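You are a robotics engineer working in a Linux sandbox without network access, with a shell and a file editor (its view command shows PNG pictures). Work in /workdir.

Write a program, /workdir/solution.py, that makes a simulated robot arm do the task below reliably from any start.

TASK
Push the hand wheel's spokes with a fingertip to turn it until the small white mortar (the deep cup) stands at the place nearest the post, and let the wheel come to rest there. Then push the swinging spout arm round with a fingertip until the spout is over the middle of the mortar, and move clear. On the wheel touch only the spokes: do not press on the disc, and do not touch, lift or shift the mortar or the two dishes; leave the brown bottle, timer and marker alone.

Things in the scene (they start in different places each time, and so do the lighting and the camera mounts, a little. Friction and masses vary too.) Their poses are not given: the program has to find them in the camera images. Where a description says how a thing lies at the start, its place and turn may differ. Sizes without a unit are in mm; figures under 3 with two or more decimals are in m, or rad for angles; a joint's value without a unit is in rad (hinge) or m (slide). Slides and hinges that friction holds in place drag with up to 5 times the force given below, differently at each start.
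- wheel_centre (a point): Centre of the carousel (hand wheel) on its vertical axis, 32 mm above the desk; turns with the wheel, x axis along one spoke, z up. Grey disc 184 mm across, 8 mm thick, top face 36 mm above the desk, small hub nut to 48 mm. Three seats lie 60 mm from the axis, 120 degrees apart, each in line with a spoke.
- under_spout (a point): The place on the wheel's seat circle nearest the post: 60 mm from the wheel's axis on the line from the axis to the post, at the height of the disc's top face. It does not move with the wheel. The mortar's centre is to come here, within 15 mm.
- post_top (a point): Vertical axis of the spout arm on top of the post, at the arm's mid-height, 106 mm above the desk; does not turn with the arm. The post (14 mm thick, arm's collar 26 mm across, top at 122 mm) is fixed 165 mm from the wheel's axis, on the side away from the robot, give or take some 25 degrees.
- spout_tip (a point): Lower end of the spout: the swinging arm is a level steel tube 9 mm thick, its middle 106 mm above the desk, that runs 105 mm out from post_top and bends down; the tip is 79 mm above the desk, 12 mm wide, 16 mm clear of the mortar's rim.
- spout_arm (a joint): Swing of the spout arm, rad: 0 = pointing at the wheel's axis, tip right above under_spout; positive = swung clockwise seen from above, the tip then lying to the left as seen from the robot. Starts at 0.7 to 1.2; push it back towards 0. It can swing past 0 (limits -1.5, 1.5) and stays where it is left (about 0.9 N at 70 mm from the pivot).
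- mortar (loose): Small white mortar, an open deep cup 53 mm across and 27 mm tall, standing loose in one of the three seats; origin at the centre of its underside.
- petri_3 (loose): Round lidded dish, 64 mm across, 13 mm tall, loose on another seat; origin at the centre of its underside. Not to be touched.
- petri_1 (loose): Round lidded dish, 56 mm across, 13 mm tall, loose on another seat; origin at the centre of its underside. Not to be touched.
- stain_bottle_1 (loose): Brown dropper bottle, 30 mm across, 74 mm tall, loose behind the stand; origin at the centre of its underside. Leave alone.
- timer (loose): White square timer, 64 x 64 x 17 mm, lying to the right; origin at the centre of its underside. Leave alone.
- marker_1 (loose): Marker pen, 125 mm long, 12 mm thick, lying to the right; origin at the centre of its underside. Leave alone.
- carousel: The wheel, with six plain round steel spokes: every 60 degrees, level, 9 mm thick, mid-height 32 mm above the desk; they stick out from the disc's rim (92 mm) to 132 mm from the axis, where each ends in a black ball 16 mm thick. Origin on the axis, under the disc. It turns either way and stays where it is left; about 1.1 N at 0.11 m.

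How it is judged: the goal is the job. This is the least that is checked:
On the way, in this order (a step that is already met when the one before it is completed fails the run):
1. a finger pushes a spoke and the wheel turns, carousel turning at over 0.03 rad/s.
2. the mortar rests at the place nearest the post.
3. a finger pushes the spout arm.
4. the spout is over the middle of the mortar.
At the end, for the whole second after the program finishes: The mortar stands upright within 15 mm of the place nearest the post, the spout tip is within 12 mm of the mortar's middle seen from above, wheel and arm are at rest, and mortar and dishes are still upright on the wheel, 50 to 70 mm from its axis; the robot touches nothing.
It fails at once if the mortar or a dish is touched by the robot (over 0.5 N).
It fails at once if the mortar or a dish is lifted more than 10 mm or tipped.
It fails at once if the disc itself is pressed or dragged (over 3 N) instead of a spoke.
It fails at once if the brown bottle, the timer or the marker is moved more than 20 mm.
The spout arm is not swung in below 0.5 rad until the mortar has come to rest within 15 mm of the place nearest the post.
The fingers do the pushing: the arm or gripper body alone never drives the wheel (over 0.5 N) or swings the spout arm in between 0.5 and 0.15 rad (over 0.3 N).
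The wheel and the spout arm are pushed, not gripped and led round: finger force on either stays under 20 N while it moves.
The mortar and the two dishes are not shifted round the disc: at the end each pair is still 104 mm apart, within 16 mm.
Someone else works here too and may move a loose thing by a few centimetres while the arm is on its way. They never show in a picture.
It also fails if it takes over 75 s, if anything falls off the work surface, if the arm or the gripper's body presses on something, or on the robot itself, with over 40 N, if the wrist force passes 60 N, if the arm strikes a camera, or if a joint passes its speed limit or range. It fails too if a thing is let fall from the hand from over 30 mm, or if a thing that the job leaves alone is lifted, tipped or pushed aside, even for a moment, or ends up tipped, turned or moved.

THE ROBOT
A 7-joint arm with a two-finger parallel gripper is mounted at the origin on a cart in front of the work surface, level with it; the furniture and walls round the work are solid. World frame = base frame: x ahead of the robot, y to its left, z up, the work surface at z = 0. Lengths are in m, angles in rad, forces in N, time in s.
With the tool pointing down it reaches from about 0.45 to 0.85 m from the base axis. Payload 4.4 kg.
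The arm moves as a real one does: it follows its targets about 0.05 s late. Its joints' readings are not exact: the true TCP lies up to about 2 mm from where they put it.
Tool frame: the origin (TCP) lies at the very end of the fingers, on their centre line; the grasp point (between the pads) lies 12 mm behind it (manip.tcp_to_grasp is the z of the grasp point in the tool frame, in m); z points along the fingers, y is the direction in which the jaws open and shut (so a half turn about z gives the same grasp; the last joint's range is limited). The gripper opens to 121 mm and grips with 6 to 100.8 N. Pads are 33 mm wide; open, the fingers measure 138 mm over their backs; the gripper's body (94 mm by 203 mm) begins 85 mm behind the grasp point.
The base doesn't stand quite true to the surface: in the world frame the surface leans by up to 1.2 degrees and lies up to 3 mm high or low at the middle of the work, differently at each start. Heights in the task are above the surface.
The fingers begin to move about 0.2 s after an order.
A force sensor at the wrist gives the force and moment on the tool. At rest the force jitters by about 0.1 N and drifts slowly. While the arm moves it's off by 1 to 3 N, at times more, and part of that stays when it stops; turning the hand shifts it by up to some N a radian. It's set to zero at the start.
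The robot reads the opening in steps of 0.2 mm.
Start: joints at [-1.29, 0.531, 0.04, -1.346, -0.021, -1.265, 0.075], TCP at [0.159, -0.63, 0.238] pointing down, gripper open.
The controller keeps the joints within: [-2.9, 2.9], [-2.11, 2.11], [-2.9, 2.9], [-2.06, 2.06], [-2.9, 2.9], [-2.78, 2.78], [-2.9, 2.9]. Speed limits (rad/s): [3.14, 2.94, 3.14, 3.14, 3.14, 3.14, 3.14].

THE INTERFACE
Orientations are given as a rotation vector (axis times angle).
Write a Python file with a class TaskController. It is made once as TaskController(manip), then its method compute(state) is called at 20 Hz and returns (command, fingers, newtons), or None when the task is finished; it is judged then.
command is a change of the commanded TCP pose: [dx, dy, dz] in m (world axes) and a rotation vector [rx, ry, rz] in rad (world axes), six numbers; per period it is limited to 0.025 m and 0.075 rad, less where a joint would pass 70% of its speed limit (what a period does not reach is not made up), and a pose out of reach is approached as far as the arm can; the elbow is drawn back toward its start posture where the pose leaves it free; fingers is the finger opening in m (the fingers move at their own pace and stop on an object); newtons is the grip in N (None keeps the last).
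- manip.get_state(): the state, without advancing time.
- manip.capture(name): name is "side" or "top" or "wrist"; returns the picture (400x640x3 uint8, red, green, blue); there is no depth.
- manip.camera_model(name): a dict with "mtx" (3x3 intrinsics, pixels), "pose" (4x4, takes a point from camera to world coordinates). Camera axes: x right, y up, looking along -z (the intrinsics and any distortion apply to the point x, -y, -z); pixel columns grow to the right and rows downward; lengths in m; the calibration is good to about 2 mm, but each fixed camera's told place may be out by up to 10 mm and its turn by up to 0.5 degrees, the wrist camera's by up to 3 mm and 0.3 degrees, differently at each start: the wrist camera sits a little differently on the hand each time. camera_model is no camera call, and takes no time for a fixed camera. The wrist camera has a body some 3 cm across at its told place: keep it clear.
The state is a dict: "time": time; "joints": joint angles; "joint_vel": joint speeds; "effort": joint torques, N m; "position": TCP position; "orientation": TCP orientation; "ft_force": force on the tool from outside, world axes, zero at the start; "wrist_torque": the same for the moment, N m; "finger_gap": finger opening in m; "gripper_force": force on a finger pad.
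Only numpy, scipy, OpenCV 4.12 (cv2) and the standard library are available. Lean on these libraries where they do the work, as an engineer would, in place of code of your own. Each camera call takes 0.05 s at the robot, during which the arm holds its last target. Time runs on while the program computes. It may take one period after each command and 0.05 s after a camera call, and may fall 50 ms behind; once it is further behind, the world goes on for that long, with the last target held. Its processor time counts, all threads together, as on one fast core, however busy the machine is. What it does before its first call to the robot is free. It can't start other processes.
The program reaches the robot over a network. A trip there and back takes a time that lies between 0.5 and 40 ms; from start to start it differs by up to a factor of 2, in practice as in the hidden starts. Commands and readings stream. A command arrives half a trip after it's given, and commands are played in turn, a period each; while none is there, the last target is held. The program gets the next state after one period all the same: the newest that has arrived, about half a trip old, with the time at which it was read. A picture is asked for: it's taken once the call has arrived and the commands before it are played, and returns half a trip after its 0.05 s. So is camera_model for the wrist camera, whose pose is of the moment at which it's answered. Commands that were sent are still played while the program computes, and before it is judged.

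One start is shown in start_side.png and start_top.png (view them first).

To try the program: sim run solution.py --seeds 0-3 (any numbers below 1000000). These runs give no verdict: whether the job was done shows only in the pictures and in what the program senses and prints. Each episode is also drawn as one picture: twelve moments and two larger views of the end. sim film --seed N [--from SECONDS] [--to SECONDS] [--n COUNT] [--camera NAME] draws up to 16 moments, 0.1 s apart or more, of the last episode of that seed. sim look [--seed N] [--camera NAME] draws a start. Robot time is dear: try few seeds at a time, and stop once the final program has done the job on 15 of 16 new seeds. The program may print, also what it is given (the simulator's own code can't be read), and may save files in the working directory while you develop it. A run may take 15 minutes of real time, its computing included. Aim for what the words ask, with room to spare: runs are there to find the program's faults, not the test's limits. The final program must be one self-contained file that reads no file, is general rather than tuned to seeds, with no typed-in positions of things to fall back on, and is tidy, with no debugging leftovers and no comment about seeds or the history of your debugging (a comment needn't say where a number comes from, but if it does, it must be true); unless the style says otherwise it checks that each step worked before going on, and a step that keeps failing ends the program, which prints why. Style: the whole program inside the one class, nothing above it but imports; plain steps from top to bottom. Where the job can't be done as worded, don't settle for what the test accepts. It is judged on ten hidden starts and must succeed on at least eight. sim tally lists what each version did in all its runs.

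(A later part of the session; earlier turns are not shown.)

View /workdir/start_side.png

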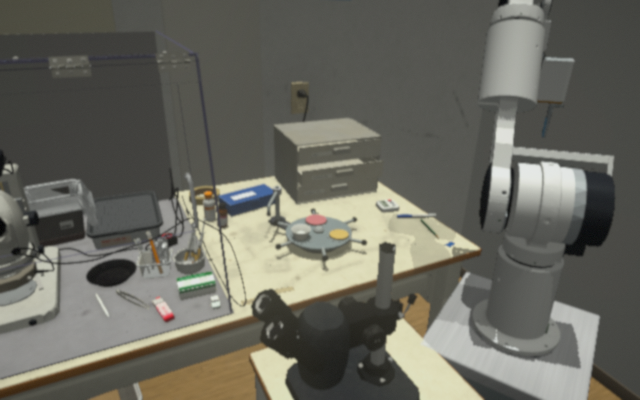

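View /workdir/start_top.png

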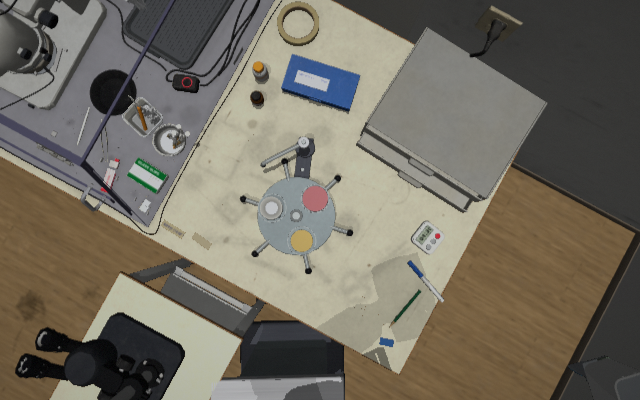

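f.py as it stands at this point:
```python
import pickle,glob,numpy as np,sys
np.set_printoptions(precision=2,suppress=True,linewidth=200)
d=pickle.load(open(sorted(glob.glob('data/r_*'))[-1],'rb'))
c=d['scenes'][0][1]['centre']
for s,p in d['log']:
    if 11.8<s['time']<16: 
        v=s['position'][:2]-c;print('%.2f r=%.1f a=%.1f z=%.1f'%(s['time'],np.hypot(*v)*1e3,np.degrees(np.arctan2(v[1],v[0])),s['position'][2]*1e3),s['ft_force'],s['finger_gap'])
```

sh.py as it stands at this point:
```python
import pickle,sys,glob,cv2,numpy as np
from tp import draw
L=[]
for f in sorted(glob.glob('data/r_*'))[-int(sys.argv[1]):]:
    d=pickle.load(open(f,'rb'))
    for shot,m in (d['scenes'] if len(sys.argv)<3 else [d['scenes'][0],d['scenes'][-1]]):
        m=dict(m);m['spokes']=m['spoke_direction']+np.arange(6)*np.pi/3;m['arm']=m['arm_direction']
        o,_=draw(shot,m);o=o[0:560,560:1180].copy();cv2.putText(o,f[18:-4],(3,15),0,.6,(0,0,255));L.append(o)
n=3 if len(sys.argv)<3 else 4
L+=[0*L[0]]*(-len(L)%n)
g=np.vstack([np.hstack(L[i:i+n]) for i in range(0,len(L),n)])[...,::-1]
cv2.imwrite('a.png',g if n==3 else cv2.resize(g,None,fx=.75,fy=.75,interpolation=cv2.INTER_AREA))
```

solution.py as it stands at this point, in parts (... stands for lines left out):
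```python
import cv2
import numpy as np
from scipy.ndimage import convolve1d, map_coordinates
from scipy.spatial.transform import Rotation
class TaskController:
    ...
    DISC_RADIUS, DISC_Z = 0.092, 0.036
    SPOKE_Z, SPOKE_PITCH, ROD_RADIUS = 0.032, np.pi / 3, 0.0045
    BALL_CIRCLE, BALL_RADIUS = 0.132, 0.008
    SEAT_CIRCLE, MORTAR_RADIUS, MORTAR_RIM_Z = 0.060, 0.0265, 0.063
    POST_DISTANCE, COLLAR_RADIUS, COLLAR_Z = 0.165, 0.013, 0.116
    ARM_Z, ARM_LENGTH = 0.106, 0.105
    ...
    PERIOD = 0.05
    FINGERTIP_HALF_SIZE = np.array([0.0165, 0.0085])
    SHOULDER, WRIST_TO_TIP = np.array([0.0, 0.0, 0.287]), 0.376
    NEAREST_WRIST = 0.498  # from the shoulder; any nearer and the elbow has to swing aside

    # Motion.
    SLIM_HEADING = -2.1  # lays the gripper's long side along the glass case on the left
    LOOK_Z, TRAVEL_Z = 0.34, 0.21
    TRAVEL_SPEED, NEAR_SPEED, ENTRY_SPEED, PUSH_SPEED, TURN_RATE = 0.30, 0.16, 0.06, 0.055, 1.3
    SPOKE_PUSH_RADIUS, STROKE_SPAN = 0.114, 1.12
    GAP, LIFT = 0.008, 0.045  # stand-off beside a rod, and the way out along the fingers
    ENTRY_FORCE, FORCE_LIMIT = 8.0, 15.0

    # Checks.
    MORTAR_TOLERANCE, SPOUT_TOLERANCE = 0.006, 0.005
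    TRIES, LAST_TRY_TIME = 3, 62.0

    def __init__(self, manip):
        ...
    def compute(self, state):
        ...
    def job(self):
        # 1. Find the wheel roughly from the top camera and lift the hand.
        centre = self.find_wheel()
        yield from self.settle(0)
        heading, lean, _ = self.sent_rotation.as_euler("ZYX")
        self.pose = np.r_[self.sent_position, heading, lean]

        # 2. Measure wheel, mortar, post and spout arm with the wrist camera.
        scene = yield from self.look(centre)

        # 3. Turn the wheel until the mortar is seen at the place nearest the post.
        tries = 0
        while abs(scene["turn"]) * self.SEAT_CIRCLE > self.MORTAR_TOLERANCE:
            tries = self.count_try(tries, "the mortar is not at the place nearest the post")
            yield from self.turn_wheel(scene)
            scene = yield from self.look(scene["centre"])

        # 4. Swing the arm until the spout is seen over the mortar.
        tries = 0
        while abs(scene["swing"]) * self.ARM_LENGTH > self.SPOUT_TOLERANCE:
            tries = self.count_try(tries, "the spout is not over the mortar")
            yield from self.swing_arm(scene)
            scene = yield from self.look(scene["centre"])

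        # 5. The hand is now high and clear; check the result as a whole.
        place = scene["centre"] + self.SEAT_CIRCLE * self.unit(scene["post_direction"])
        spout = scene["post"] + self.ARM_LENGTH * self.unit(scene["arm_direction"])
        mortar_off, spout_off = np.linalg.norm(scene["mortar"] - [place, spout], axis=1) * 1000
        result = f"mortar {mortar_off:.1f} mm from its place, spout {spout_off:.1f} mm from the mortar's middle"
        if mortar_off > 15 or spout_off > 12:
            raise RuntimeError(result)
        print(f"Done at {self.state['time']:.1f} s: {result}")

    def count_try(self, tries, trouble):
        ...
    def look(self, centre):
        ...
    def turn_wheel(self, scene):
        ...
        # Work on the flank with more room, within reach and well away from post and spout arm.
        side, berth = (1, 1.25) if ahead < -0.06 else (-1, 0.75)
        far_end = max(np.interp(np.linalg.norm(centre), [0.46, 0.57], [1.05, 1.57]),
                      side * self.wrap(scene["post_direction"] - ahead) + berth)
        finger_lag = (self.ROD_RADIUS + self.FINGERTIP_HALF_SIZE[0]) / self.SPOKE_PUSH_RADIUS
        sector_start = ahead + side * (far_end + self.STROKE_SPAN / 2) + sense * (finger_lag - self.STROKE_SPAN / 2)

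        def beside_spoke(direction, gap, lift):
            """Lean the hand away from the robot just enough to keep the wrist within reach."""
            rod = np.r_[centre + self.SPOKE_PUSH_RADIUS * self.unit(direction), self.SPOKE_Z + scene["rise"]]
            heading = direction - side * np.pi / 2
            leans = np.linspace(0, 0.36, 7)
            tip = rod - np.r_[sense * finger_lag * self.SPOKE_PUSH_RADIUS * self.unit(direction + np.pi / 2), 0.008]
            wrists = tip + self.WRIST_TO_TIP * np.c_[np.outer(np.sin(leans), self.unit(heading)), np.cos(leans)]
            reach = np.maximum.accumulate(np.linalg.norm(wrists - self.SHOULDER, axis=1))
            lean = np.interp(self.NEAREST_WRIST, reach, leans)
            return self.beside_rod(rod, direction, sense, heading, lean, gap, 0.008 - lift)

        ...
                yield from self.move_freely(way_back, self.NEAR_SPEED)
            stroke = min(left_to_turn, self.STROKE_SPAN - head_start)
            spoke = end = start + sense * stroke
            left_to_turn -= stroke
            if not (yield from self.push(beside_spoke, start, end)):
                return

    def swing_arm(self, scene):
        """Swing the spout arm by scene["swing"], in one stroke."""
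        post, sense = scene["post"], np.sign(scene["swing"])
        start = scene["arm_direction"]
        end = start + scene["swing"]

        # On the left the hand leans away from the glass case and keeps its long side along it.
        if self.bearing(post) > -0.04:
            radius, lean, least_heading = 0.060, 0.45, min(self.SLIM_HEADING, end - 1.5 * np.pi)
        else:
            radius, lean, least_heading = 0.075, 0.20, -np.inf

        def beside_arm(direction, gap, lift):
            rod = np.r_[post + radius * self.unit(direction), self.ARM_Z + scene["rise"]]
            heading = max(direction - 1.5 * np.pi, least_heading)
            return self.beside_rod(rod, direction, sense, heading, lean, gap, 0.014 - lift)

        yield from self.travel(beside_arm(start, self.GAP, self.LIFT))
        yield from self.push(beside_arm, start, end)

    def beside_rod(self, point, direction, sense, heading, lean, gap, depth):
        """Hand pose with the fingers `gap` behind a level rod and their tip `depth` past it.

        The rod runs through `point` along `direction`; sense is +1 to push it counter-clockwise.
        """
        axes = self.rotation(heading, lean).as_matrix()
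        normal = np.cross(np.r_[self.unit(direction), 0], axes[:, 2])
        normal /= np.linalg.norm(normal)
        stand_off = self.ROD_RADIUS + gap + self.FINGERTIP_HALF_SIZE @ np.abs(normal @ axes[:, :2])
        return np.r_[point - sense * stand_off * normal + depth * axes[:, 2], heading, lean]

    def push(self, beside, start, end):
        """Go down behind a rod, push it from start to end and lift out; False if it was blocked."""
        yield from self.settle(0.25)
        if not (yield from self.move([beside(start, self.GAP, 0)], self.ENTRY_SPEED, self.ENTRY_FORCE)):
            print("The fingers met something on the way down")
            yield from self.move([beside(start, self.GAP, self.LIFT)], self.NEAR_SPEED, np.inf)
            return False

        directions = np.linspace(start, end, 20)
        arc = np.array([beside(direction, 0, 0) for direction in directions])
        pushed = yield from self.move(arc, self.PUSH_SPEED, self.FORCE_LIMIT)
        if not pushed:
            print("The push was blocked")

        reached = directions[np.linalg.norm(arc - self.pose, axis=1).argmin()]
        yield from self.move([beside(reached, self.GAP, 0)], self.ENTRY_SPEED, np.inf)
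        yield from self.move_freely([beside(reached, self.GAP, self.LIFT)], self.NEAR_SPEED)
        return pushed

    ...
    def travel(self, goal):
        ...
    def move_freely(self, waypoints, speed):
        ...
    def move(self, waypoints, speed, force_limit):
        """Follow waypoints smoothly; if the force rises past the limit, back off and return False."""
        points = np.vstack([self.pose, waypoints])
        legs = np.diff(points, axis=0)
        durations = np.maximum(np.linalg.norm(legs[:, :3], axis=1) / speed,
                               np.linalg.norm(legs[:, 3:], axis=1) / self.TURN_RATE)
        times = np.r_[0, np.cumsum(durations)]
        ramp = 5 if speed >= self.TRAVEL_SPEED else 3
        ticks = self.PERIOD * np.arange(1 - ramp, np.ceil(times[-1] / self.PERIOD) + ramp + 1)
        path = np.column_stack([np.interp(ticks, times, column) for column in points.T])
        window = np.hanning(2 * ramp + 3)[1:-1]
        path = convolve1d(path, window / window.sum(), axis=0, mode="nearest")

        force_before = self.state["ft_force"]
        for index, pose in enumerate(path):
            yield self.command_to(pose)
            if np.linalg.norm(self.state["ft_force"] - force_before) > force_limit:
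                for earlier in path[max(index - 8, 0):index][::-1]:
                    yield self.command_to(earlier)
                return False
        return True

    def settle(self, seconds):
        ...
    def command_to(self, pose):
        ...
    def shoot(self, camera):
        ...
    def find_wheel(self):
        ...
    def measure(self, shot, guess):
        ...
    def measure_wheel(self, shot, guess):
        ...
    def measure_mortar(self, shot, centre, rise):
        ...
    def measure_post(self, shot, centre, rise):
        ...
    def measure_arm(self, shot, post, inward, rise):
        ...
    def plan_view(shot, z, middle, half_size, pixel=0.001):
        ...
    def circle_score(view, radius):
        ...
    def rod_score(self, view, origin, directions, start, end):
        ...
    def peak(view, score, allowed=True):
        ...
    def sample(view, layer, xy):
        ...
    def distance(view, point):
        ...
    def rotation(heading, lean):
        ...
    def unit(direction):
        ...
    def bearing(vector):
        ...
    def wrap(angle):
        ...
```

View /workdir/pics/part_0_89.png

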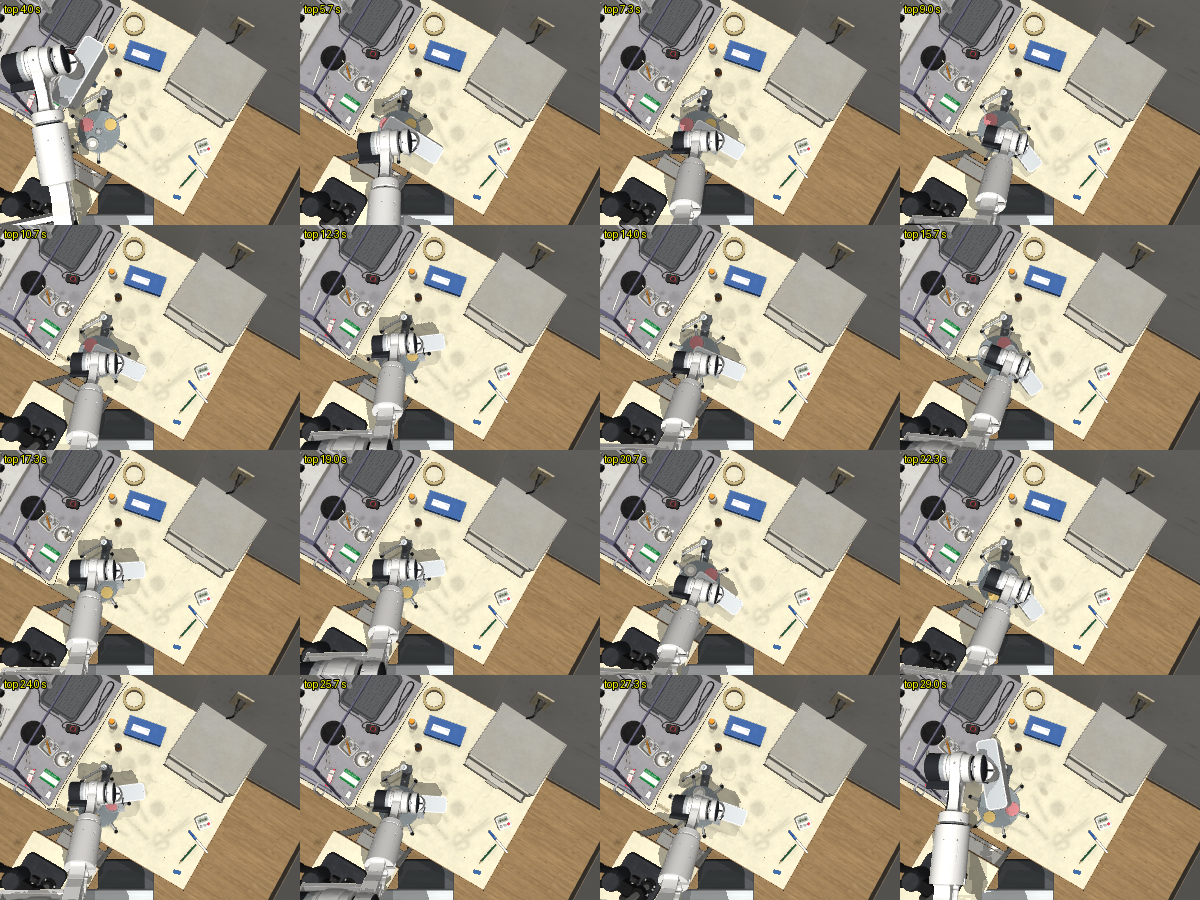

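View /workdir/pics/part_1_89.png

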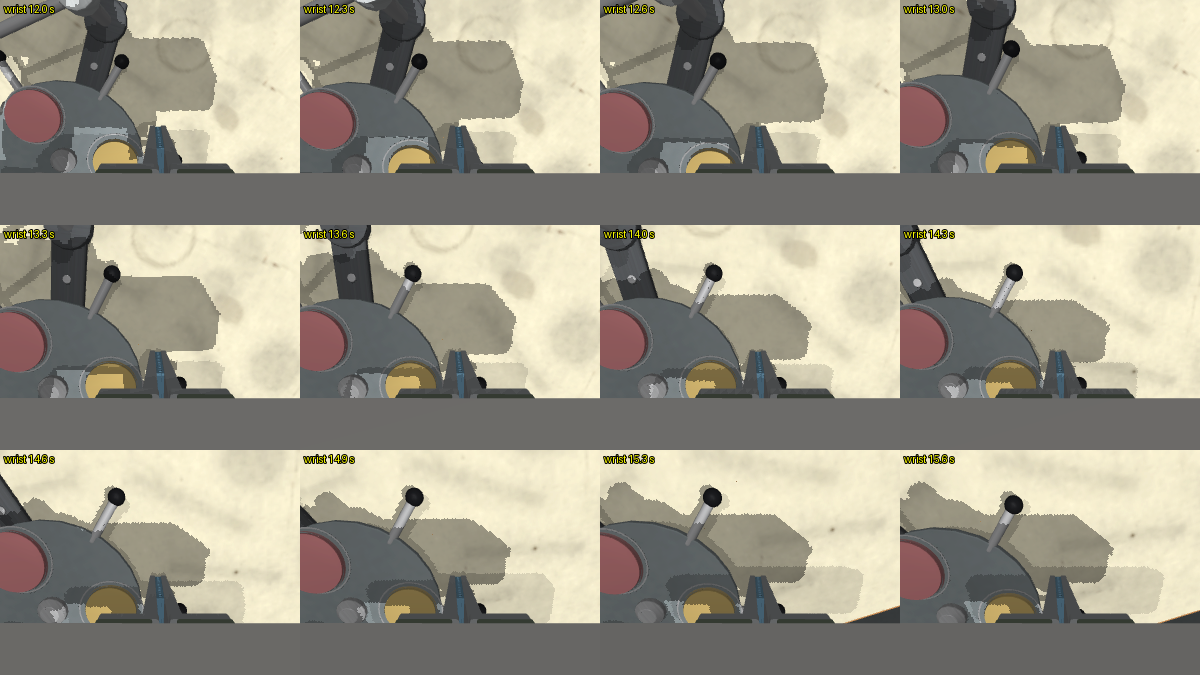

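```bash
cd /workdir; sim film --seed 89 --from 18.3 --to 21.8 --n 16 --camera wrist; sim film --seed 89 --from 22 --to 29.5 --n 16 --camera wrist; sed -i 's/11.8<s\[.time.\]<16/18.5<s["time"]<21.8 or 24.6<s["time"]<27/' f.py; python3 f.py
```

View /workdir/pics/part_2_89.png

View /workdir/pics/part_3_89.png

```text
picture: /workdir/pics/part_2_89.png
picture: /workdir/pics/part_3_89.png
18.52 r=117.5 a=-68.5 z=41.0 [ 0.83  0.26 -0.02] 0.000444
18.57 r=117.4 a=-68.5 z=38.2 [1.06 0.33 0.24] 0.000444
18.62 r=117.4 a=-68.6 z=35.8 [ 0.97  0.05 -0.21] 0.000444
18.68 r=117.3 a=-68.6 z=34.1 [ 0.67  0.15 -0.05] 0.000444
18.73 r=117.3 a=-68.6 z=33.2 [ 0.45 -0.29 -0.34] 0.000444
18.77 r=117.3 a=-68.6 z=33.0 [ 0.64 -0.19 -0.17] 0.000444
18.82 r=117.4 a=-68.7 z=33.0 [ 0.7  -0.18  0.14] 0.000444
18.88 r=117.4 a=-68.7 z=33.1 [0.89 0.04 0.17] 0.000444
18.93 r=117.3 a=-68.9 z=33.1 [ 0.8  -0.14  0.18] 0.000444
18.98 r=116.9 a=-69.5 z=33.0 [1.5  0.36 0.35] 0.000444
19.02 r=116.4 a=-70.4 z=33.1 [ 0.74  0.03 -0.26] 0.000444
19.07 r=116.0 a=-71.7 z=33.2 [ 0.41 -0.42  0.06] 0.000444
19.12 r=115.7 a=-73.1 z=33.3 [1.32 0.34 0.01] 0.000444
19.18 r=115.6 a=-74.6 z=33.5 [ 0.71 -0.14  0.01] 0.000444
19.23 r=115.7 a=-75.7 z=33.7 [0.84 1.31 3.91] 0.000444
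19.27 r=115.8 a=-77.0 z=33.8 [0.22 0.58 0.4 ] 0.000444
19.32 r=115.9 a=-78.3 z=33.8 [-1.94  0.34  1.38] 0.000444
19.38 r=115.8 a=-79.9 z=33.8 [ 0.77  0.19 -0.13] 0.000444
19.43 r=115.9 a=-81.0 z=33.8 [ 2.42  0.15 -0.76] 0.000444
19.48 r=115.7 a=-82.6 z=33.8 [0.46 1.2  0.92] 0.000444
19.52 r=115.8 a=-83.8 z=33.8 [1.43 0.23 0.4 ] 0.000444
19.57 r=115.8 a=-85.1 z=33.8 [ 1.29 -0.69  0.32] 0.000444
19.62 r=115.8 a=-86.4 z=33.9 [ 2.04 -0.84 -0.15] 0.000444
19.68 r=115.8 a=-87.8 z=33.8 [ 2.26 -0.47 -0.1 ] 0.000444
19.73 r=115.8 a=-89.2 z=33.9 [ 1.86 -0.96  0.1 ] 0.000444
19.77 r=115.8 a=-90.5 z=33.9 [ 2.25 -1.01 -0.41] 0.000444
19.82 r=115.8 a=-91.9 z=33.9 [ 1.46 -0.76 -0.18] 0.000444
19.88 r=115.8 a=-93.3 z=33.9 [ 1.18 -0.78  0.51] 0.000444
19.93 r=115.8 a=-94.6 z=33.9 [ 1.54 -0.72  0.42] 0.000444
19.98 r=115.8 a=-96.0 z=33.9 [ 1.35 -0.89 -0.11] 0.000444
20.02 r=115.8 a=-97.3 z=33.9 [ 1.53 -0.89  0.29] 0.000444
20.07 r=115.8 a=-98.7 z=33.9 [ 1.91 -0.85  0.77] 0.000444
20.12 r=115.7 a=-100.1 z=33.9 [ 2.11 -1.09  0.84] 0.000444
20.18 r=115.8 a=-101.4 z=33.9 [ 1.77 -0.81  0.19] 0.000444
20.23 r=115.7 a=-102.8 z=33.9 [ 2.03 -1.14  1.1 ] 0.000444
20.27 r=115.7 a=-104.2 z=33.9 [ 2.13 -1.04  0.61] 0.000444
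20.32 r=115.7 a=-105.6 z=33.9 [ 0.98 -1.6   0.37] 0.000444
20.38 r=115.6 a=-106.8 z=33.9 [ 1.29 -1.11  0.55] 0.000444
20.43 r=115.5 a=-108.0 z=33.9 [ 0.94 -1.6   0.43] 0.000444
20.48 r=115.4 a=-109.3 z=34.0 [ 1.15 -2.25  0.17] 0.000444
20.52 r=115.4 a=-110.8 z=34.0 [ 1.55 -1.52 -0.41] 0.000444
20.57 r=115.5 a=-112.4 z=33.7 [ 1.37 -1.9   1.19] 0.000444
20.62 r=115.3 a=-113.9 z=33.4 [ 1.43 -1.66  1.38] 0.000444
20.68 r=115.0 a=-115.4 z=33.0 [ 0.72 -2.13  0.9 ] 0.000444
20.73 r=114.8 a=-116.8 z=32.7 [ 0.75 -1.89  2.26] 0.000444
20.77 r=114.7 a=-118.2 z=32.4 [ 1.27 -0.94  1.39] 0.000444
20.82 r=114.6 a=-119.6 z=32.2 [ 2.   -1.19  1.46] 0.000444
20.88 r=114.6 a=-120.9 z=31.9 [ 1.58 -1.45  1.94] 0.000444
20.93 r=114.6 a=-122.3 z=31.7 [ 1.36 -1.08  0.75] 0.000444
20.98 r=114.6 a=-123.6 z=31.5 [ 0.97 -1.32  1.28] 0.000444
21.02 r=114.6 a=-124.9 z=31.2 [ 1.68 -0.68  0.94] 0.000444
21.07 r=114.7 a=-126.3 z=31.0 [ 1.54 -0.82  1.23] 0.000444
21.12 r=114.9 a=-127.5 z=30.8 [1.94 0.06 0.5 ] 0.000444
21.18 r=115.2 a=-128.8 z=30.7 [ 1.92 -0.19 -0.  ] 0.000444
21.23 r=115.4 a=-130.1 z=30.4 [ 2.13 -0.05  0.08] 0.000444
21.27 r=115.5 a=-131.3 z=30.2 [ 2.25 -0.27  0.8 ] 0.000444
21.32 r=115.6 a=-132.2 z=29.9 [1.58 0.55 0.58] 0.000444
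21.38 r=115.7 a=-132.9 z=29.7 [ 1.15 -0.28  1.09] 0.000444
21.43 r=115.7 a=-133.2 z=29.6 [ 1.39 -0.34  0.36] 0.000444
21.48 r=115.7 a=-133.3 z=29.6 [ 1.58 -0.94  0.49] 0.000444
21.52 r=115.6 a=-133.3 z=29.6 [ 1.07 -0.97  0.24] 0.000444
21.57 r=115.5 a=-133.3 z=29.7 [ 0.7  -0.85  0.31] 0.000444
21.62 r=115.4 a=-133.2 z=29.7 [ 0.05 -0.18 -0.02] 0.000444
21.68 r=115.3 a=-132.7 z=29.5 [-0.13  0.37 -0.39] 0.000444
21.73 r=115.3 a=-131.9 z=29.2 [ 0.25  0.55 -0.4 ] 0.000444
21.77 r=115.6 a=-131.0 z=28.7 [ 0.14 -0.34 -0.04] 0.000444
24.62 r=118.1 a=-68.7 z=46.9 [ 0.9  -0.34  0.3 ] 0.000444
24.68 r=118.1 a=-68.7 z=44.0 [0.12 0.32 0.11] 0.000444
24.73 r=118.1 a=-68.7 z=41.0 [0.34 0.26 0.34] 0.000444
24.77 r=118.1 a=-68.7 z=38.2 [ 0.13 -0.04 -0.48] 0.000444
24.82 r=118.1 a=-68.8 z=35.8 [ 1.03  0.23 -0.59] 0.000444
24.88 r=118.1 a=-68.9 z=34.1 [ 0.78 -0.15 -0.51] 0.000444
24.93 r=118.1 a=-68.9 z=33.2 [ 0.62 -0.19 -0.27] 0.000444
24.98 r=118.2 a=-68.9 z=33.1 [ 0.56 -0.27 -0.3 ] 0.000444
25.02 r=118.2 a=-68.8 z=33.1 [ 0.42 -0.29  0.04] 0.000444
25.07 r=118.1 a=-68.9 z=33.1 [ 0.61 -0.3   0.05] 0.000444
25.12 r=117.9 a=-69.1 z=33.1 [ 0.8  -0.36 -0.19] 0.000444
25.18 r=117.5 a=-69.7 z=33.0 [ 1.31 -0.42 -0.04] 0.000444
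25.23 r=117.0 a=-70.7 z=33.1 [ 1.29 -0.21 -0.42] 0.000444
25.27 r=116.5 a=-71.9 z=33.2 [ 1.26  0.16 -0.46] 0.000444
25.32 r=116.2 a=-73.3 z=33.4 [ 1.17 -0.1  -0.01] 0.000444
25.38 r=116.1 a=-74.7 z=33.6 [ 1.22 -0.03  0.14] 0.000444
25.43 r=116.3 a=-75.8 z=33.8 [ 2.14 -0.13 -0.56] 0.000444
25.48 r=116.3 a=-77.2 z=33.9 [ 1.54  0.5  -0.67] 0.000444
25.52 r=116.4 a=-78.4 z=33.9 [ 2.25 -0.1  -0.88] 0.000444
25.57 r=116.4 a=-79.9 z=33.9 [ 1.07  0.5  -0.65] 0.000444
25.62 r=116.3 a=-81.4 z=33.8 [2.81 0.35 0.24] 0.000444
25.68 r=116.4 a=-82.6 z=33.9 [ 2.4  -0.51 -0.03] 0.000444
25.73 r=116.4 a=-83.8 z=33.9 [ 2.41  0.   -0.12] 0.000444
25.77 r=116.4 a=-85.2 z=33.9 [ 1.98 -0.36  0.14] 0.000444
25.82 r=116.4 a=-86.5 z=33.9 [ 1.43 -0.57 -0.42] 0.000444
25.88 r=116.4 a=-87.9 z=33.9 [ 1.31 -0.76 -0.09] 0.000444
25.93 r=116.4 a=-89.3 z=33.9 [ 1.48 -0.04  0.23] 0.000444
25.98 r=116.4 a=-90.6 z=33.9 [ 1.83 -0.55  0.17] 0.000444
26.02 r=116.4 a=-92.0 z=33.9 [ 1.29 -1.22 -0.67] 0.000444
26.07 r=116.4 a=-93.3 z=33.9 [ 1.7  -1.28 -0.41] 0.000444
26.12 r=116.4 a=-94.7 z=33.9 [ 1.72 -1.69  0.06] 0.000444
26.18 r=116.4 a=-95.9 z=34.0 [ 1.71 -1.18 -0.05] 0.000444
26.23 r=116.4 a=-97.1 z=34.0 [ 0.98 -1.38  0.86] 0.000444
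26.27 r=116.4 a=-97.9 z=34.0 [ 1.09 -1.2   0.76] 0.000444
26.32 r=116.2 a=-98.3 z=33.9 [ 0.94 -0.54  0.29] 0.000444
26.38 r=116.2 a=-98.5 z=33.8 [ 1.18 -0.96  0.19] 0.000444
26.43 r=116.1 a=-98.4 z=33.9 [ 1.33 -1.16  0.6 ] 0.000444
26.48 r=116.1 a=-98.4 z=33.9 [ 1.31 -1.33  0.53] 0.000444
26.52 r=116.1 a=-98.4 z=33.8 [ 0.71 -1.07  0.39] 0.000444
26.57 r=116.3 a=-98.1 z=33.9 [0.   0.29 0.23] 0.000444
26.62 r=116.4 a=-97.6 z=34.0 [-0.24  0.12  0.26] 0.000444
26.68 r=116.7 a=-96.7 z=33.9 [ 0.21 -0.   -0.26] 0.000444
26.73 r=117.0 a=-95.7 z=33.8 [ 0.54 -0.22 -0.01] 0.000444
26.77 r=117.3 a=-95.0 z=33.6 [ 0.65 -0.16 -0.14] 0.000444
26.82 r=117.6 a=-94.7 z=33.4 [ 0.75 -0.54  0.07] 0.000444
26.88 r=117.8 a=-94.6 z=33.3 [ 0.49 -0.29  0.11] 0.000444
26.93 r=117.9 a=-94.7 z=33.3 [ 0.88 -0.27  0.05] 0.000444
26.98 r=117.9 a=-94.9 z=33.6 [ 0.85 -0.15 -0.36] 0.000444
```

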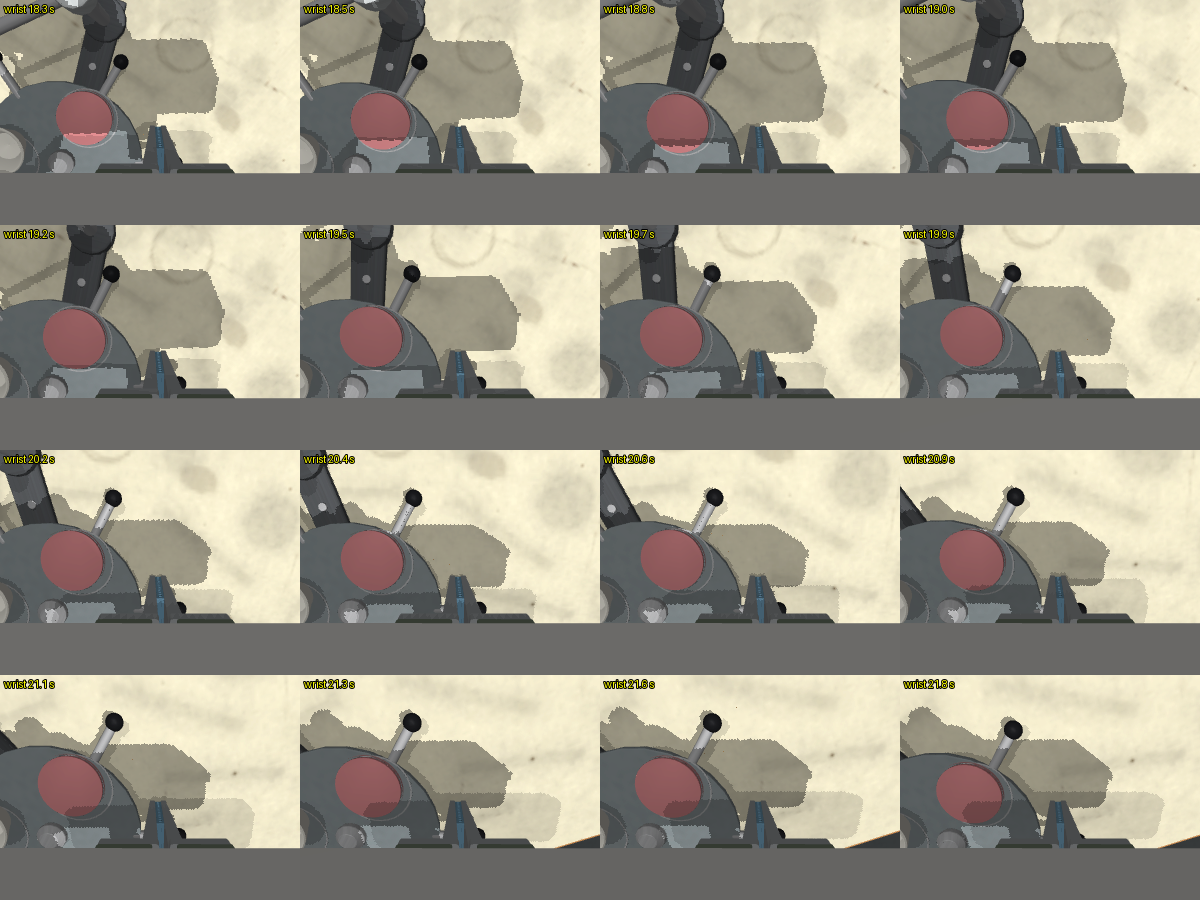

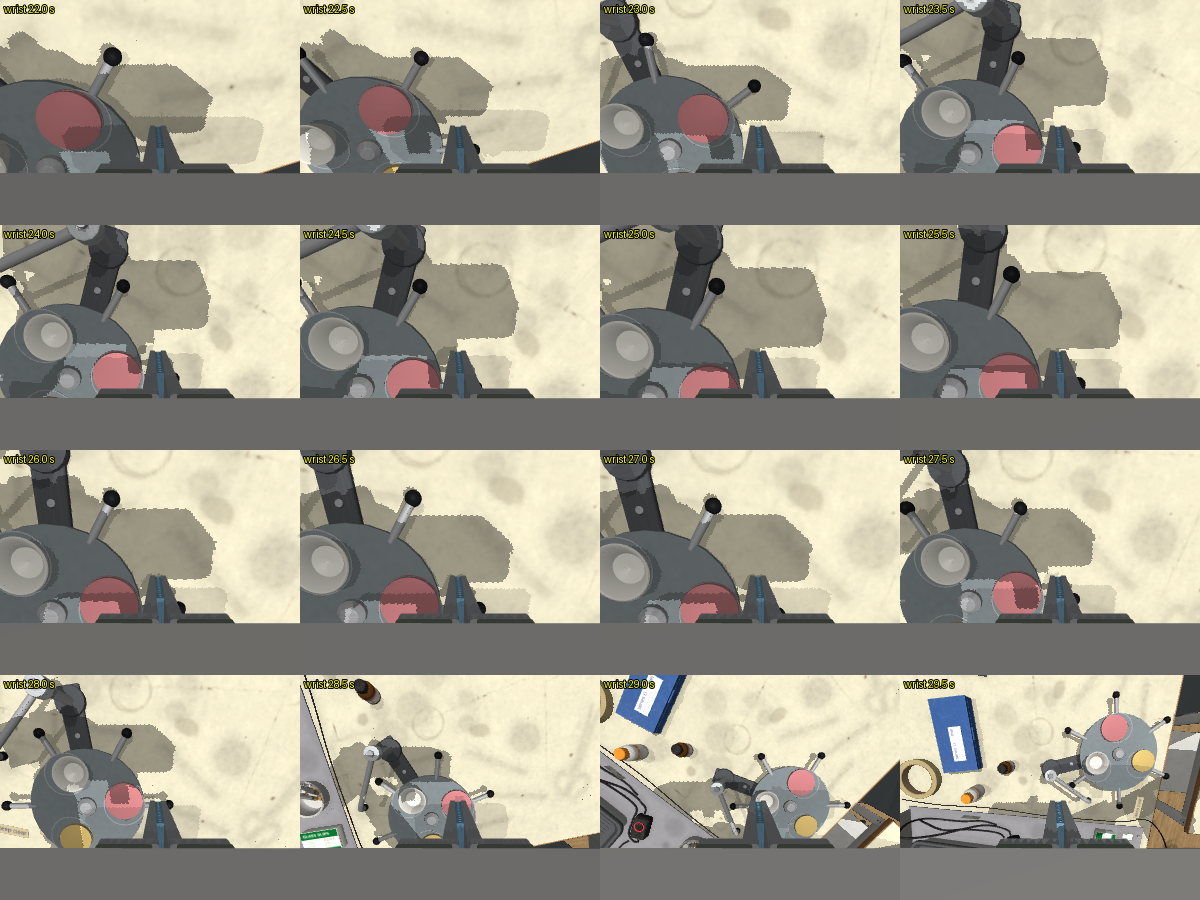

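```bash
cd /workdir; cat > z.py <<'E'
import pickle,glob,cv2,numpy as np
from solution import TaskController as T
np.set_printoptions(precision=2,suppress=True,linewidth=200)
t=T(None)
log,pics=pickle.load(open(sorted(glob.glob('data/q_*.pkl'))[0],'rb'))
d=pickle.load(open(sorted(glob.glob('data/r_*'))[0],'rb'))
shots=[p['wrist'] for p in pics[1:7]]+[d['scenes'][0][0]]
c=np.array([.542,-.088]);rays=[[] for _ in range(6)];hub=[]
for s in shots:
    try: r=t.measure_wheel(s,c);print(r[0]*1e3,r[1]%(np.pi/3),r[2]*1e3)
    except Exception as e: print(e)
    v=t.plan_view(s,.032,c,.19);b=t.circle_score(v,.008);eye=s[1]['pose'][:3,3]
    for k in range(6):
        p,sc=t.peak(v,b,t.distance(v,c+.132*t.unit(.032+k*np.pi/3))<.007)
        if sc>.35: dd=np.r_[p,.032]-eye;rays[k].append((eye,dd/np.linalg.norm(dd)))
def tri(rs):
    A=sum(np.eye(3)-np.outer(d,d) for o,d in rs); b=sum((np.eye(3)-np.outer(d,d))@o for o,d in rs); return np.linalg.solve(A,b)
P=np.array([tri(r) for r in rays]);print(P*1e3,[len(r) for r in rays],np.linalg.norm(P-P.mean(0),axis=1)*1e3,P.mean(0)*1e3)
E
python3 z.py
cat > slide.py <<'E'
import pickle,glob,sys,cv2,numpy as np
from solution import TaskController as T
np.set_printoptions(precision=1,suppress=True,linewidth=200)
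t=T(None)
for f in sorted(glob.glob('data/r_*'))[-int(sys.argv[1]):]:
    d=pickle.load(open(f,'rb'));out=[]
    for s,m in (d['scenes'][0],d['scenes'][-1]):
        v=t.plan_view(s,.049+m['rise'],m['centre'],.12);col=v['colour']
        red=(col[...,0]-col[...,1]);yel=col[...,1]-col[...,2];on=t.distance(v,m['centre'])<.09
        red-=np.median(red[on]);yel-=np.median(yel[on]);P=[m['mortar']]
        for a,r in((red,.032),(yel,.028)):
            P.append(t.peak(v,t.circle_score(v,r)+t.circle_score(v,r-.002),cv2.GaussianBlur(a,(0,0),8)>.25)[0])
        P=np.array(P);a=(t.bearing(P-m['centre'])-m['spoke_direction']+np.pi/6)%(np.pi/3)-np.pi/6
        out.append((a*60,np.linalg.norm(P-m['centre'],axis=1)*1e3,np.linalg.norm(P-np.roll(P,1,0),axis=1)*1e3))
    print(f[18:-4],'off',out[0][0],'slid',out[1][0]-out[0][0],'r',out[1][1],'pairs',out[1][2])
E
python3 slide.py 2
```

```text
[538.99 -87.33] 0.033722434045351586 0.6702812688017187
[538.61 -88.9 ] 0.03310253219129714 1.104711556670277
[541.06 -87.59] 0.032428531973541674 0.7608834772960875
[540.01 -87.55] 0.03085301611198299 3.399090903823888
[540.   -87.72] 0.02917577491576731 3.475812657454413
[539.92 -87.68] 0.028739345657341386 3.0221109217112945
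[542.74 -88.09] 0.0318792733542613 2.9464417095871056
[[ 667.33  -83.49   53.58]
 [ 602.72   28.77   32.71]
 [ 471.09   23.67   36.62]
 [ 411.16  -92.26   38.66]
 [ 477.93 -204.17   34.24]
 [ 609.96 -200.35   30.07]] [2, 6, 7, 6, 7, 7] [128.37 132.6  131.22 128.95 131.8  132.58] [540.03 -87.97  37.65]
542_-88 off [-1.2  0.6  2.3] slid [ 0.4  2.2 -2.2] r [60.8 59.5 55.6] pairs [101.3 102.3 101. ]
517_84 off [-24.   -2.5   2.4] slid [ 5.  14.6  7. ] r [58.7 61.5 56. ] pairs [110.   85.3 103.1]
```

```bash
cd /workdir; python3 - <<'E'
s=open('solution.py').read()
def rep(a,b):
    global s
    assert s.count(a)==1,a
    s=s.replace(a,b)
rep("""    TRAVEL_SPEED, NEAR_SPEED, ENTRY_SPEED, PUSH_SPEED, TURN_RATE = 0.30, 0.16, 0.06, 0.055, 1.3
    SPOKE_PUSH_RADIUS, STROKE_SPAN = 0.114, 1.12
    GAP, LIFT = 0.008, 0.045  # stand-off beside a rod, and the way out along the fingers
""","""    TRAVEL_SPEED, NEAR_SPEED, ENTRY_SPEED, TURN_RATE = 0.30, 0.16, 0.07, 1.3
    TOUCH_SPEED, PUSH_SPEED = 0.018, 0.05  # a jolt to the wheel would make its load slide
    SPOKE_PUSH_RADIUS, SPOKE_PUSH_Z, STROKE_SPAN = 0.112, 0.017, 1.12
    GAP, LIFT = 0.008, 0.050  # stand-off beside a rod, and the way out along the fingers
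""")
rep("""            tip = rod - np.r_[sense * finger_lag * self.SPOKE_PUSH_RADIUS * self.unit(direction + np.pi / 2), 0.008]
""","""            tip = np.r_[centre + self.SPOKE_PUSH_RADIUS * self.unit(direction - sense * finger_lag), tip_z]
""")
rep("""            return self.beside_rod(rod, direction, sense, heading, lean, gap, 0.008 - lift)
""","""            return self.beside_rod(rod, direction, sense, heading, lean, gap, tip_z + lift)
""")
rep("""
        def beside_spoke(""","""        tip_z = self.SPOKE_PUSH_Z + scene["rise"]

        def beside_spoke(""")
rep("gap, 0.014 - lift)","gap, self.ARM_PUSH_Z + scene[\"rise\"] + lift)")
rep("""    GAP, LIFT =""","""    ARM_PUSH_Z = 0.092
    GAP, LIFT =""")
rep("gap, depth):","gap, tip_z):")
rep("their tip `depth` past it.","their tip at height tip_z.")
rep("""        return np.r_[point - sense * stand_off * normal + depth * axes[:, 2], heading, lean]""",
"""        abreast = point - sense * stand_off * normal
        return np.r_[abreast + axes[:, 2] * (tip_z - abreast[2]) / axes[2, 2], heading, lean]""")
rep("""        directions = np.linspace(start, end, 20)
        arc = np.array([beside(direction, 0, 0) for direction in directions])
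        pushed = yield from self.move(arc, self.PUSH_SPEED, self.FORCE_LIMIT)
""","""        directions = np.linspace(start, end, 40)
        arc = np.array([beside(direction, 0, 0) for direction in directions])
        travelled = np.linalg.norm(arc[:, :3] - arc[0, :3], axis=1)
        speeds = np.interp(travelled, [0.005, 0.020], [self.TOUCH_SPEED, self.PUSH_SPEED])
        pushed = yield from self.move(arc, speeds, self.FORCE_LIMIT)
""")
rep("ramp = 5 if speed >=","ramp = 5 if np.max(speed) >=")
rep("""        tries = 0
        while abs(scene["swing"]) * self.ARM_LENGTH > self.SPOUT_TOLERANCE:
            tries = self.count_try(tries, "the spout is not over the mortar")
            yield from self.swing_arm(scene)
            scene = yield from self.look(scene["centre"])
""","""        tries, extra = 0, 0.0
        while abs(scene["swing"]) * self.ARM_LENGTH > self.SPOUT_TOLERANCE:
            tries = self.count_try(tries, "the spout is not over the mortar")
            swing = scene["swing"] + extra
            yield from self.swing_arm(scene, swing)
            scene = yield from self.look(scene["centre"])
            # A push that fell short would fall short again, so the next aims that much further.
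            extra = np.clip(extra + scene["swing"], -0.08, 0.08) if scene["swing"] * swing > 0 else 0.0
""")
rep('''    def swing_arm(self, scene):
        """Swing the spout arm by scene["swing"], in one stroke."""
        post, sense = scene["post"], np.sign(scene["swing"])''','''    def swing_arm(self, scene, swing):
        """Swing the spout arm counter-clockwise by this angle, in one stroke."""
        post, sense = scene["post"], np.sign(swing)''')
rep('end = start + scene["swing"]','end = start + swing')
open('solution.py','w').write(s)
E
sed -i "s/if v==s.PUSH_SPEED or F>4: print('  move v=%.3f t=%.1f-%.1f F=%.1f /if np.ndim(v) or F>5.5: print('  move v=%.3f t=%.1f-%.1f F=%.1f Fz=%.1f /; s/%(v,L\[0\]\[0\]\['time'\],L\[-1\]\[0\]\['time'\],F,/%(np.max(v),L[0][0]['time'],L[-1][0]['time'],F,max(abs(l[0]['ft_force'][2]-f0[2]) for l in L),/" mk.sh; ./mk.sh
sed -i 's/\.049+/.043+/' slide.py
sim run dbg.py --seeds 89,86,84,18; python3 slide.py 6; python3 sh.py 4 x
```

View /workdir/a.png

```text
seed 89: ran (49.37 s, 0.48 s of it while the program computed)
  peaks (forces smoothed over 0.04 s; joint_speed as a share of its limit): {'wrist_N': 4.11, 'joint_speed': 0.55}
  printed:
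      resync [-0.2 -1.   1.4]
    t=3.8 {'centre': [0.5168, 0.0848], 'rise': 0.0075, 'post_direction': -0.2106, 'turn': -2.9538, 'swing': 0.8075} mr 0.0565 pd 0.1661
      move v=0.050 t=7.6-9.6 F=2.5 Fz=1.7 q3=-0.05 q4=-2.02 lean=0.19
      resync [-0.6 -0.6 -1. ]
      move v=0.050 t=13.2-16.6 F=2.1 Fz=1.4 q3=-0.20 q4=-1.98 lean=0.19
      move v=0.050 t=20.2-23.7 F=2.7 Fz=1.7 q3=-0.24 q4=-1.97 lean=0.19
      move v=0.050 t=27.3-29.4 F=2.1 Fz=0.9 q3=-0.19 q4=-1.94 lean=0.00
    t=33.2 {'centre': [0.5177, 0.085], 'rise': 0.0088, 'post_direction': -0.2143, 'turn': 0.0598, 'swing': 0.8877} mr 0.0586 pd 0.1654
      move v=0.050 t=36.0-38.3 F=4.1 Fz=3.6 q3=0.21 q4=-1.75 lean=0.45
    t=41.0 {'centre': [0.5167, 0.0846], 'rise': 0.0071, 'post_direction': -0.2087, 'turn': 0.0592, 'swing': 0.0525} mr 0.0590 pd 0.1664
      move v=0.022 t=43.8-44.9 F=4.3 Fz=3.3 q3=0.21 q4=-1.68 lean=0.45
    t=47.6 {'centre': [0.5165, 0.0848], 'rise': 0.0069, 'post_direction': -0.2081, 'turn': 0.0602, 'swing': -0.0069} mr 0.0591 pd 0.1665
    Done at 47.6 s: mortar 3.7 mm from its place, spout 2.6 mm from the mortar's middle
    data/r_1799215408_516_84.pkl
seed 86: ran (31.83 s, 0.42 s of it while the program computed)
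  peaks (forces smoothed over 0.04 s; joint_speed as a share of its limit): {'wrist_N': 3.54, 'joint_speed': 0.43}
  printed:
    t=3.3 {'centre': [0.4943, -0.1227], 'rise': 0.0019, 'post_direction': 0.1745, 'turn': 1.4922, 'swing': 1.457} mr 0.0607 pd 0.1671
      move v=0.050 t=7.7-10.9 F=4.4 Fz=3.6 q3=-0.49 q4=-2.05 lean=0.36
      move v=0.050 t=14.5-16.9 F=2.7 Fz=1.4 q3=-0.40 q4=-1.97 lean=0.16
    t=21.6 {'centre': [0.4947, -0.1218], 'rise': 0.0023, 'post_direction': 0.1716, 'turn': 0.0325, 'swing': 1.1386} mr 0.0606 pd 0.1667
      move v=0.050 t=24.5-27.3 F=2.5 Fz=2.2 q3=0.20 q4=-1.72 lean=0.20
    t=30.1 {'centre': [0.4944, -0.1225], 'rise': 0.0027, 'post_direction': 0.1717, 'turn': 0.0324, 'swing': -0.0366} mr 0.0606 pd 0.1671
    Done at 30.1 s: mortar 2.0 mm from its place, spout 4.2 mm from the mortar's middle
    data/r_1799215397_494_-122.pkl
seed 84: ran (24.87 s, 0.45 s of it while the program computed)
  peaks (forces smoothed over 0.04 s; joint_speed as a share of its limit): {'wrist_N': 4.57, 'joint_speed': 0.44}
  printed:
    t=3.8 {'centre': [0.5683, 0.0253], 'rise': 0.0048, 'post_direction': 0.4824, 'turn': -0.8876, 'swing': 0.7704} mr 0.0582 pd 0.1646
      move v=0.050 t=7.8-10.9 F=2.8 Fz=2.1 q3=-0.20 q4=-1.98 lean=0.06
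    t=14.3 {'centre': [0.5678, 0.0263], 'rise': 0.0031, 'post_direction': 0.4824, 'turn': 0.0513, 'swing': 1.1438} mr 0.0592 pd 0.1647
      move v=0.050 t=17.4-20.0 F=4.8 Fz=4.0 q3=0.37 q4=-1.67 lean=0.45
    t=23.1 {'centre': [0.5677, 0.0258], 'rise': 0.0036, 'post_direction': 0.4846, 'turn': 0.0524, 'swing': 0.0145} mr 0.0591 pd 0.1637
    Done at 23.1 s: mortar 3.3 mm from its place, spout 1.5 mm from the mortar's middle
    data/r_1799215395_568_25.pkl
seed 18: ran (29.94 s, 0.42 s of it while the program computed)
  peaks (forces smoothed over 0.04 s; joint_speed as a share of its limit): {'wrist_N': 2.09, 'joint_speed': 0.43}
  printed:
      resync [-0.2 -0.7  1.1]
    t=3.4 {'centre': [0.4827, -0.112], 'rise': 0.0012, 'post_direction': -0.9563, 'turn': -1.1469, 'swing': 0.6315} mr 0.0587 pd 0.1648
      move v=0.050 t=7.3-9.3 F=2.4 Fz=1.4 q3=-0.11 q4=-2.02 lean=0.00
      move v=0.050 t=12.9-15.6 F=3.2 Fz=2.2 q3=-0.24 q4=-2.04 lean=0.15
    t=19.4 {'centre': [0.4826, -0.111], 'rise': 0.001, 'post_direction': -0.9572, 'turn': 0.0251, 'swing': 1.0092} mr 0.0600 pd 0.1655
      move v=0.050 t=22.8-25.4 F=2.9 Fz=2.5 q3=-0.65 q4=-1.78 lean=0.20
    t=28.2 {'centre': [0.4813, -0.1109], 'rise': -0.0008, 'post_direction': -0.9519, 'turn': 0.0212, 'swing': -0.0029} mr 0.0607 pd 0.1664
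    Done at 28.2 s: mortar 1.5 mm from its place, spout 0.8 mm from the mortar's middle
    data/r_1799215399_482_-111.pkl
seed 18 drawn, picture: /workdir/pics/film_13_18.png
seed 84 drawn, picture: /workdir/pics/film_13_84.png
seed 86 drawn, picture: /workdir/pics/film_13_86.png
seed 89 drawn, picture: /workdir/pics/film_13_89.png
4 run
542_-88 off [-1.2  0.3  1.1] slid [ 0.4  0.7 -0.7] r [60.8 60.1 58.4] pairs [103.9 103.8 103. ]
517_84 off [-24.   -0.6   0.2] slid [ 5.  10.8  9. ] r [58.7 61.7 58.8] pairs [112.7  86.7 104.9]
568_25 off [ 5.6  0.7 -0.1] slid [-1.5  0.4  1.7] r [59.1 58.4 60.5] pairs [104.8 100.2 103.3]
494_-122 off [ 0.2 -0.7 -0. ] slid [-1.1 -0.   0.7] r [60.6 58.5 59.8] pairs [103.5 103.2 103.1]
482_-111 off [ 0.  -0.2  0.1] slid [-0.9  1.  -1.3] r [60.7 59.3 59.2] pairs [103.6 103.1 103.5]
516_84 off [-24.1  -0.7   0.2] slid [-2.8  2.2  0.2] r [59.1 61.  58.2] pairs [112.2  87.  103.7]
```

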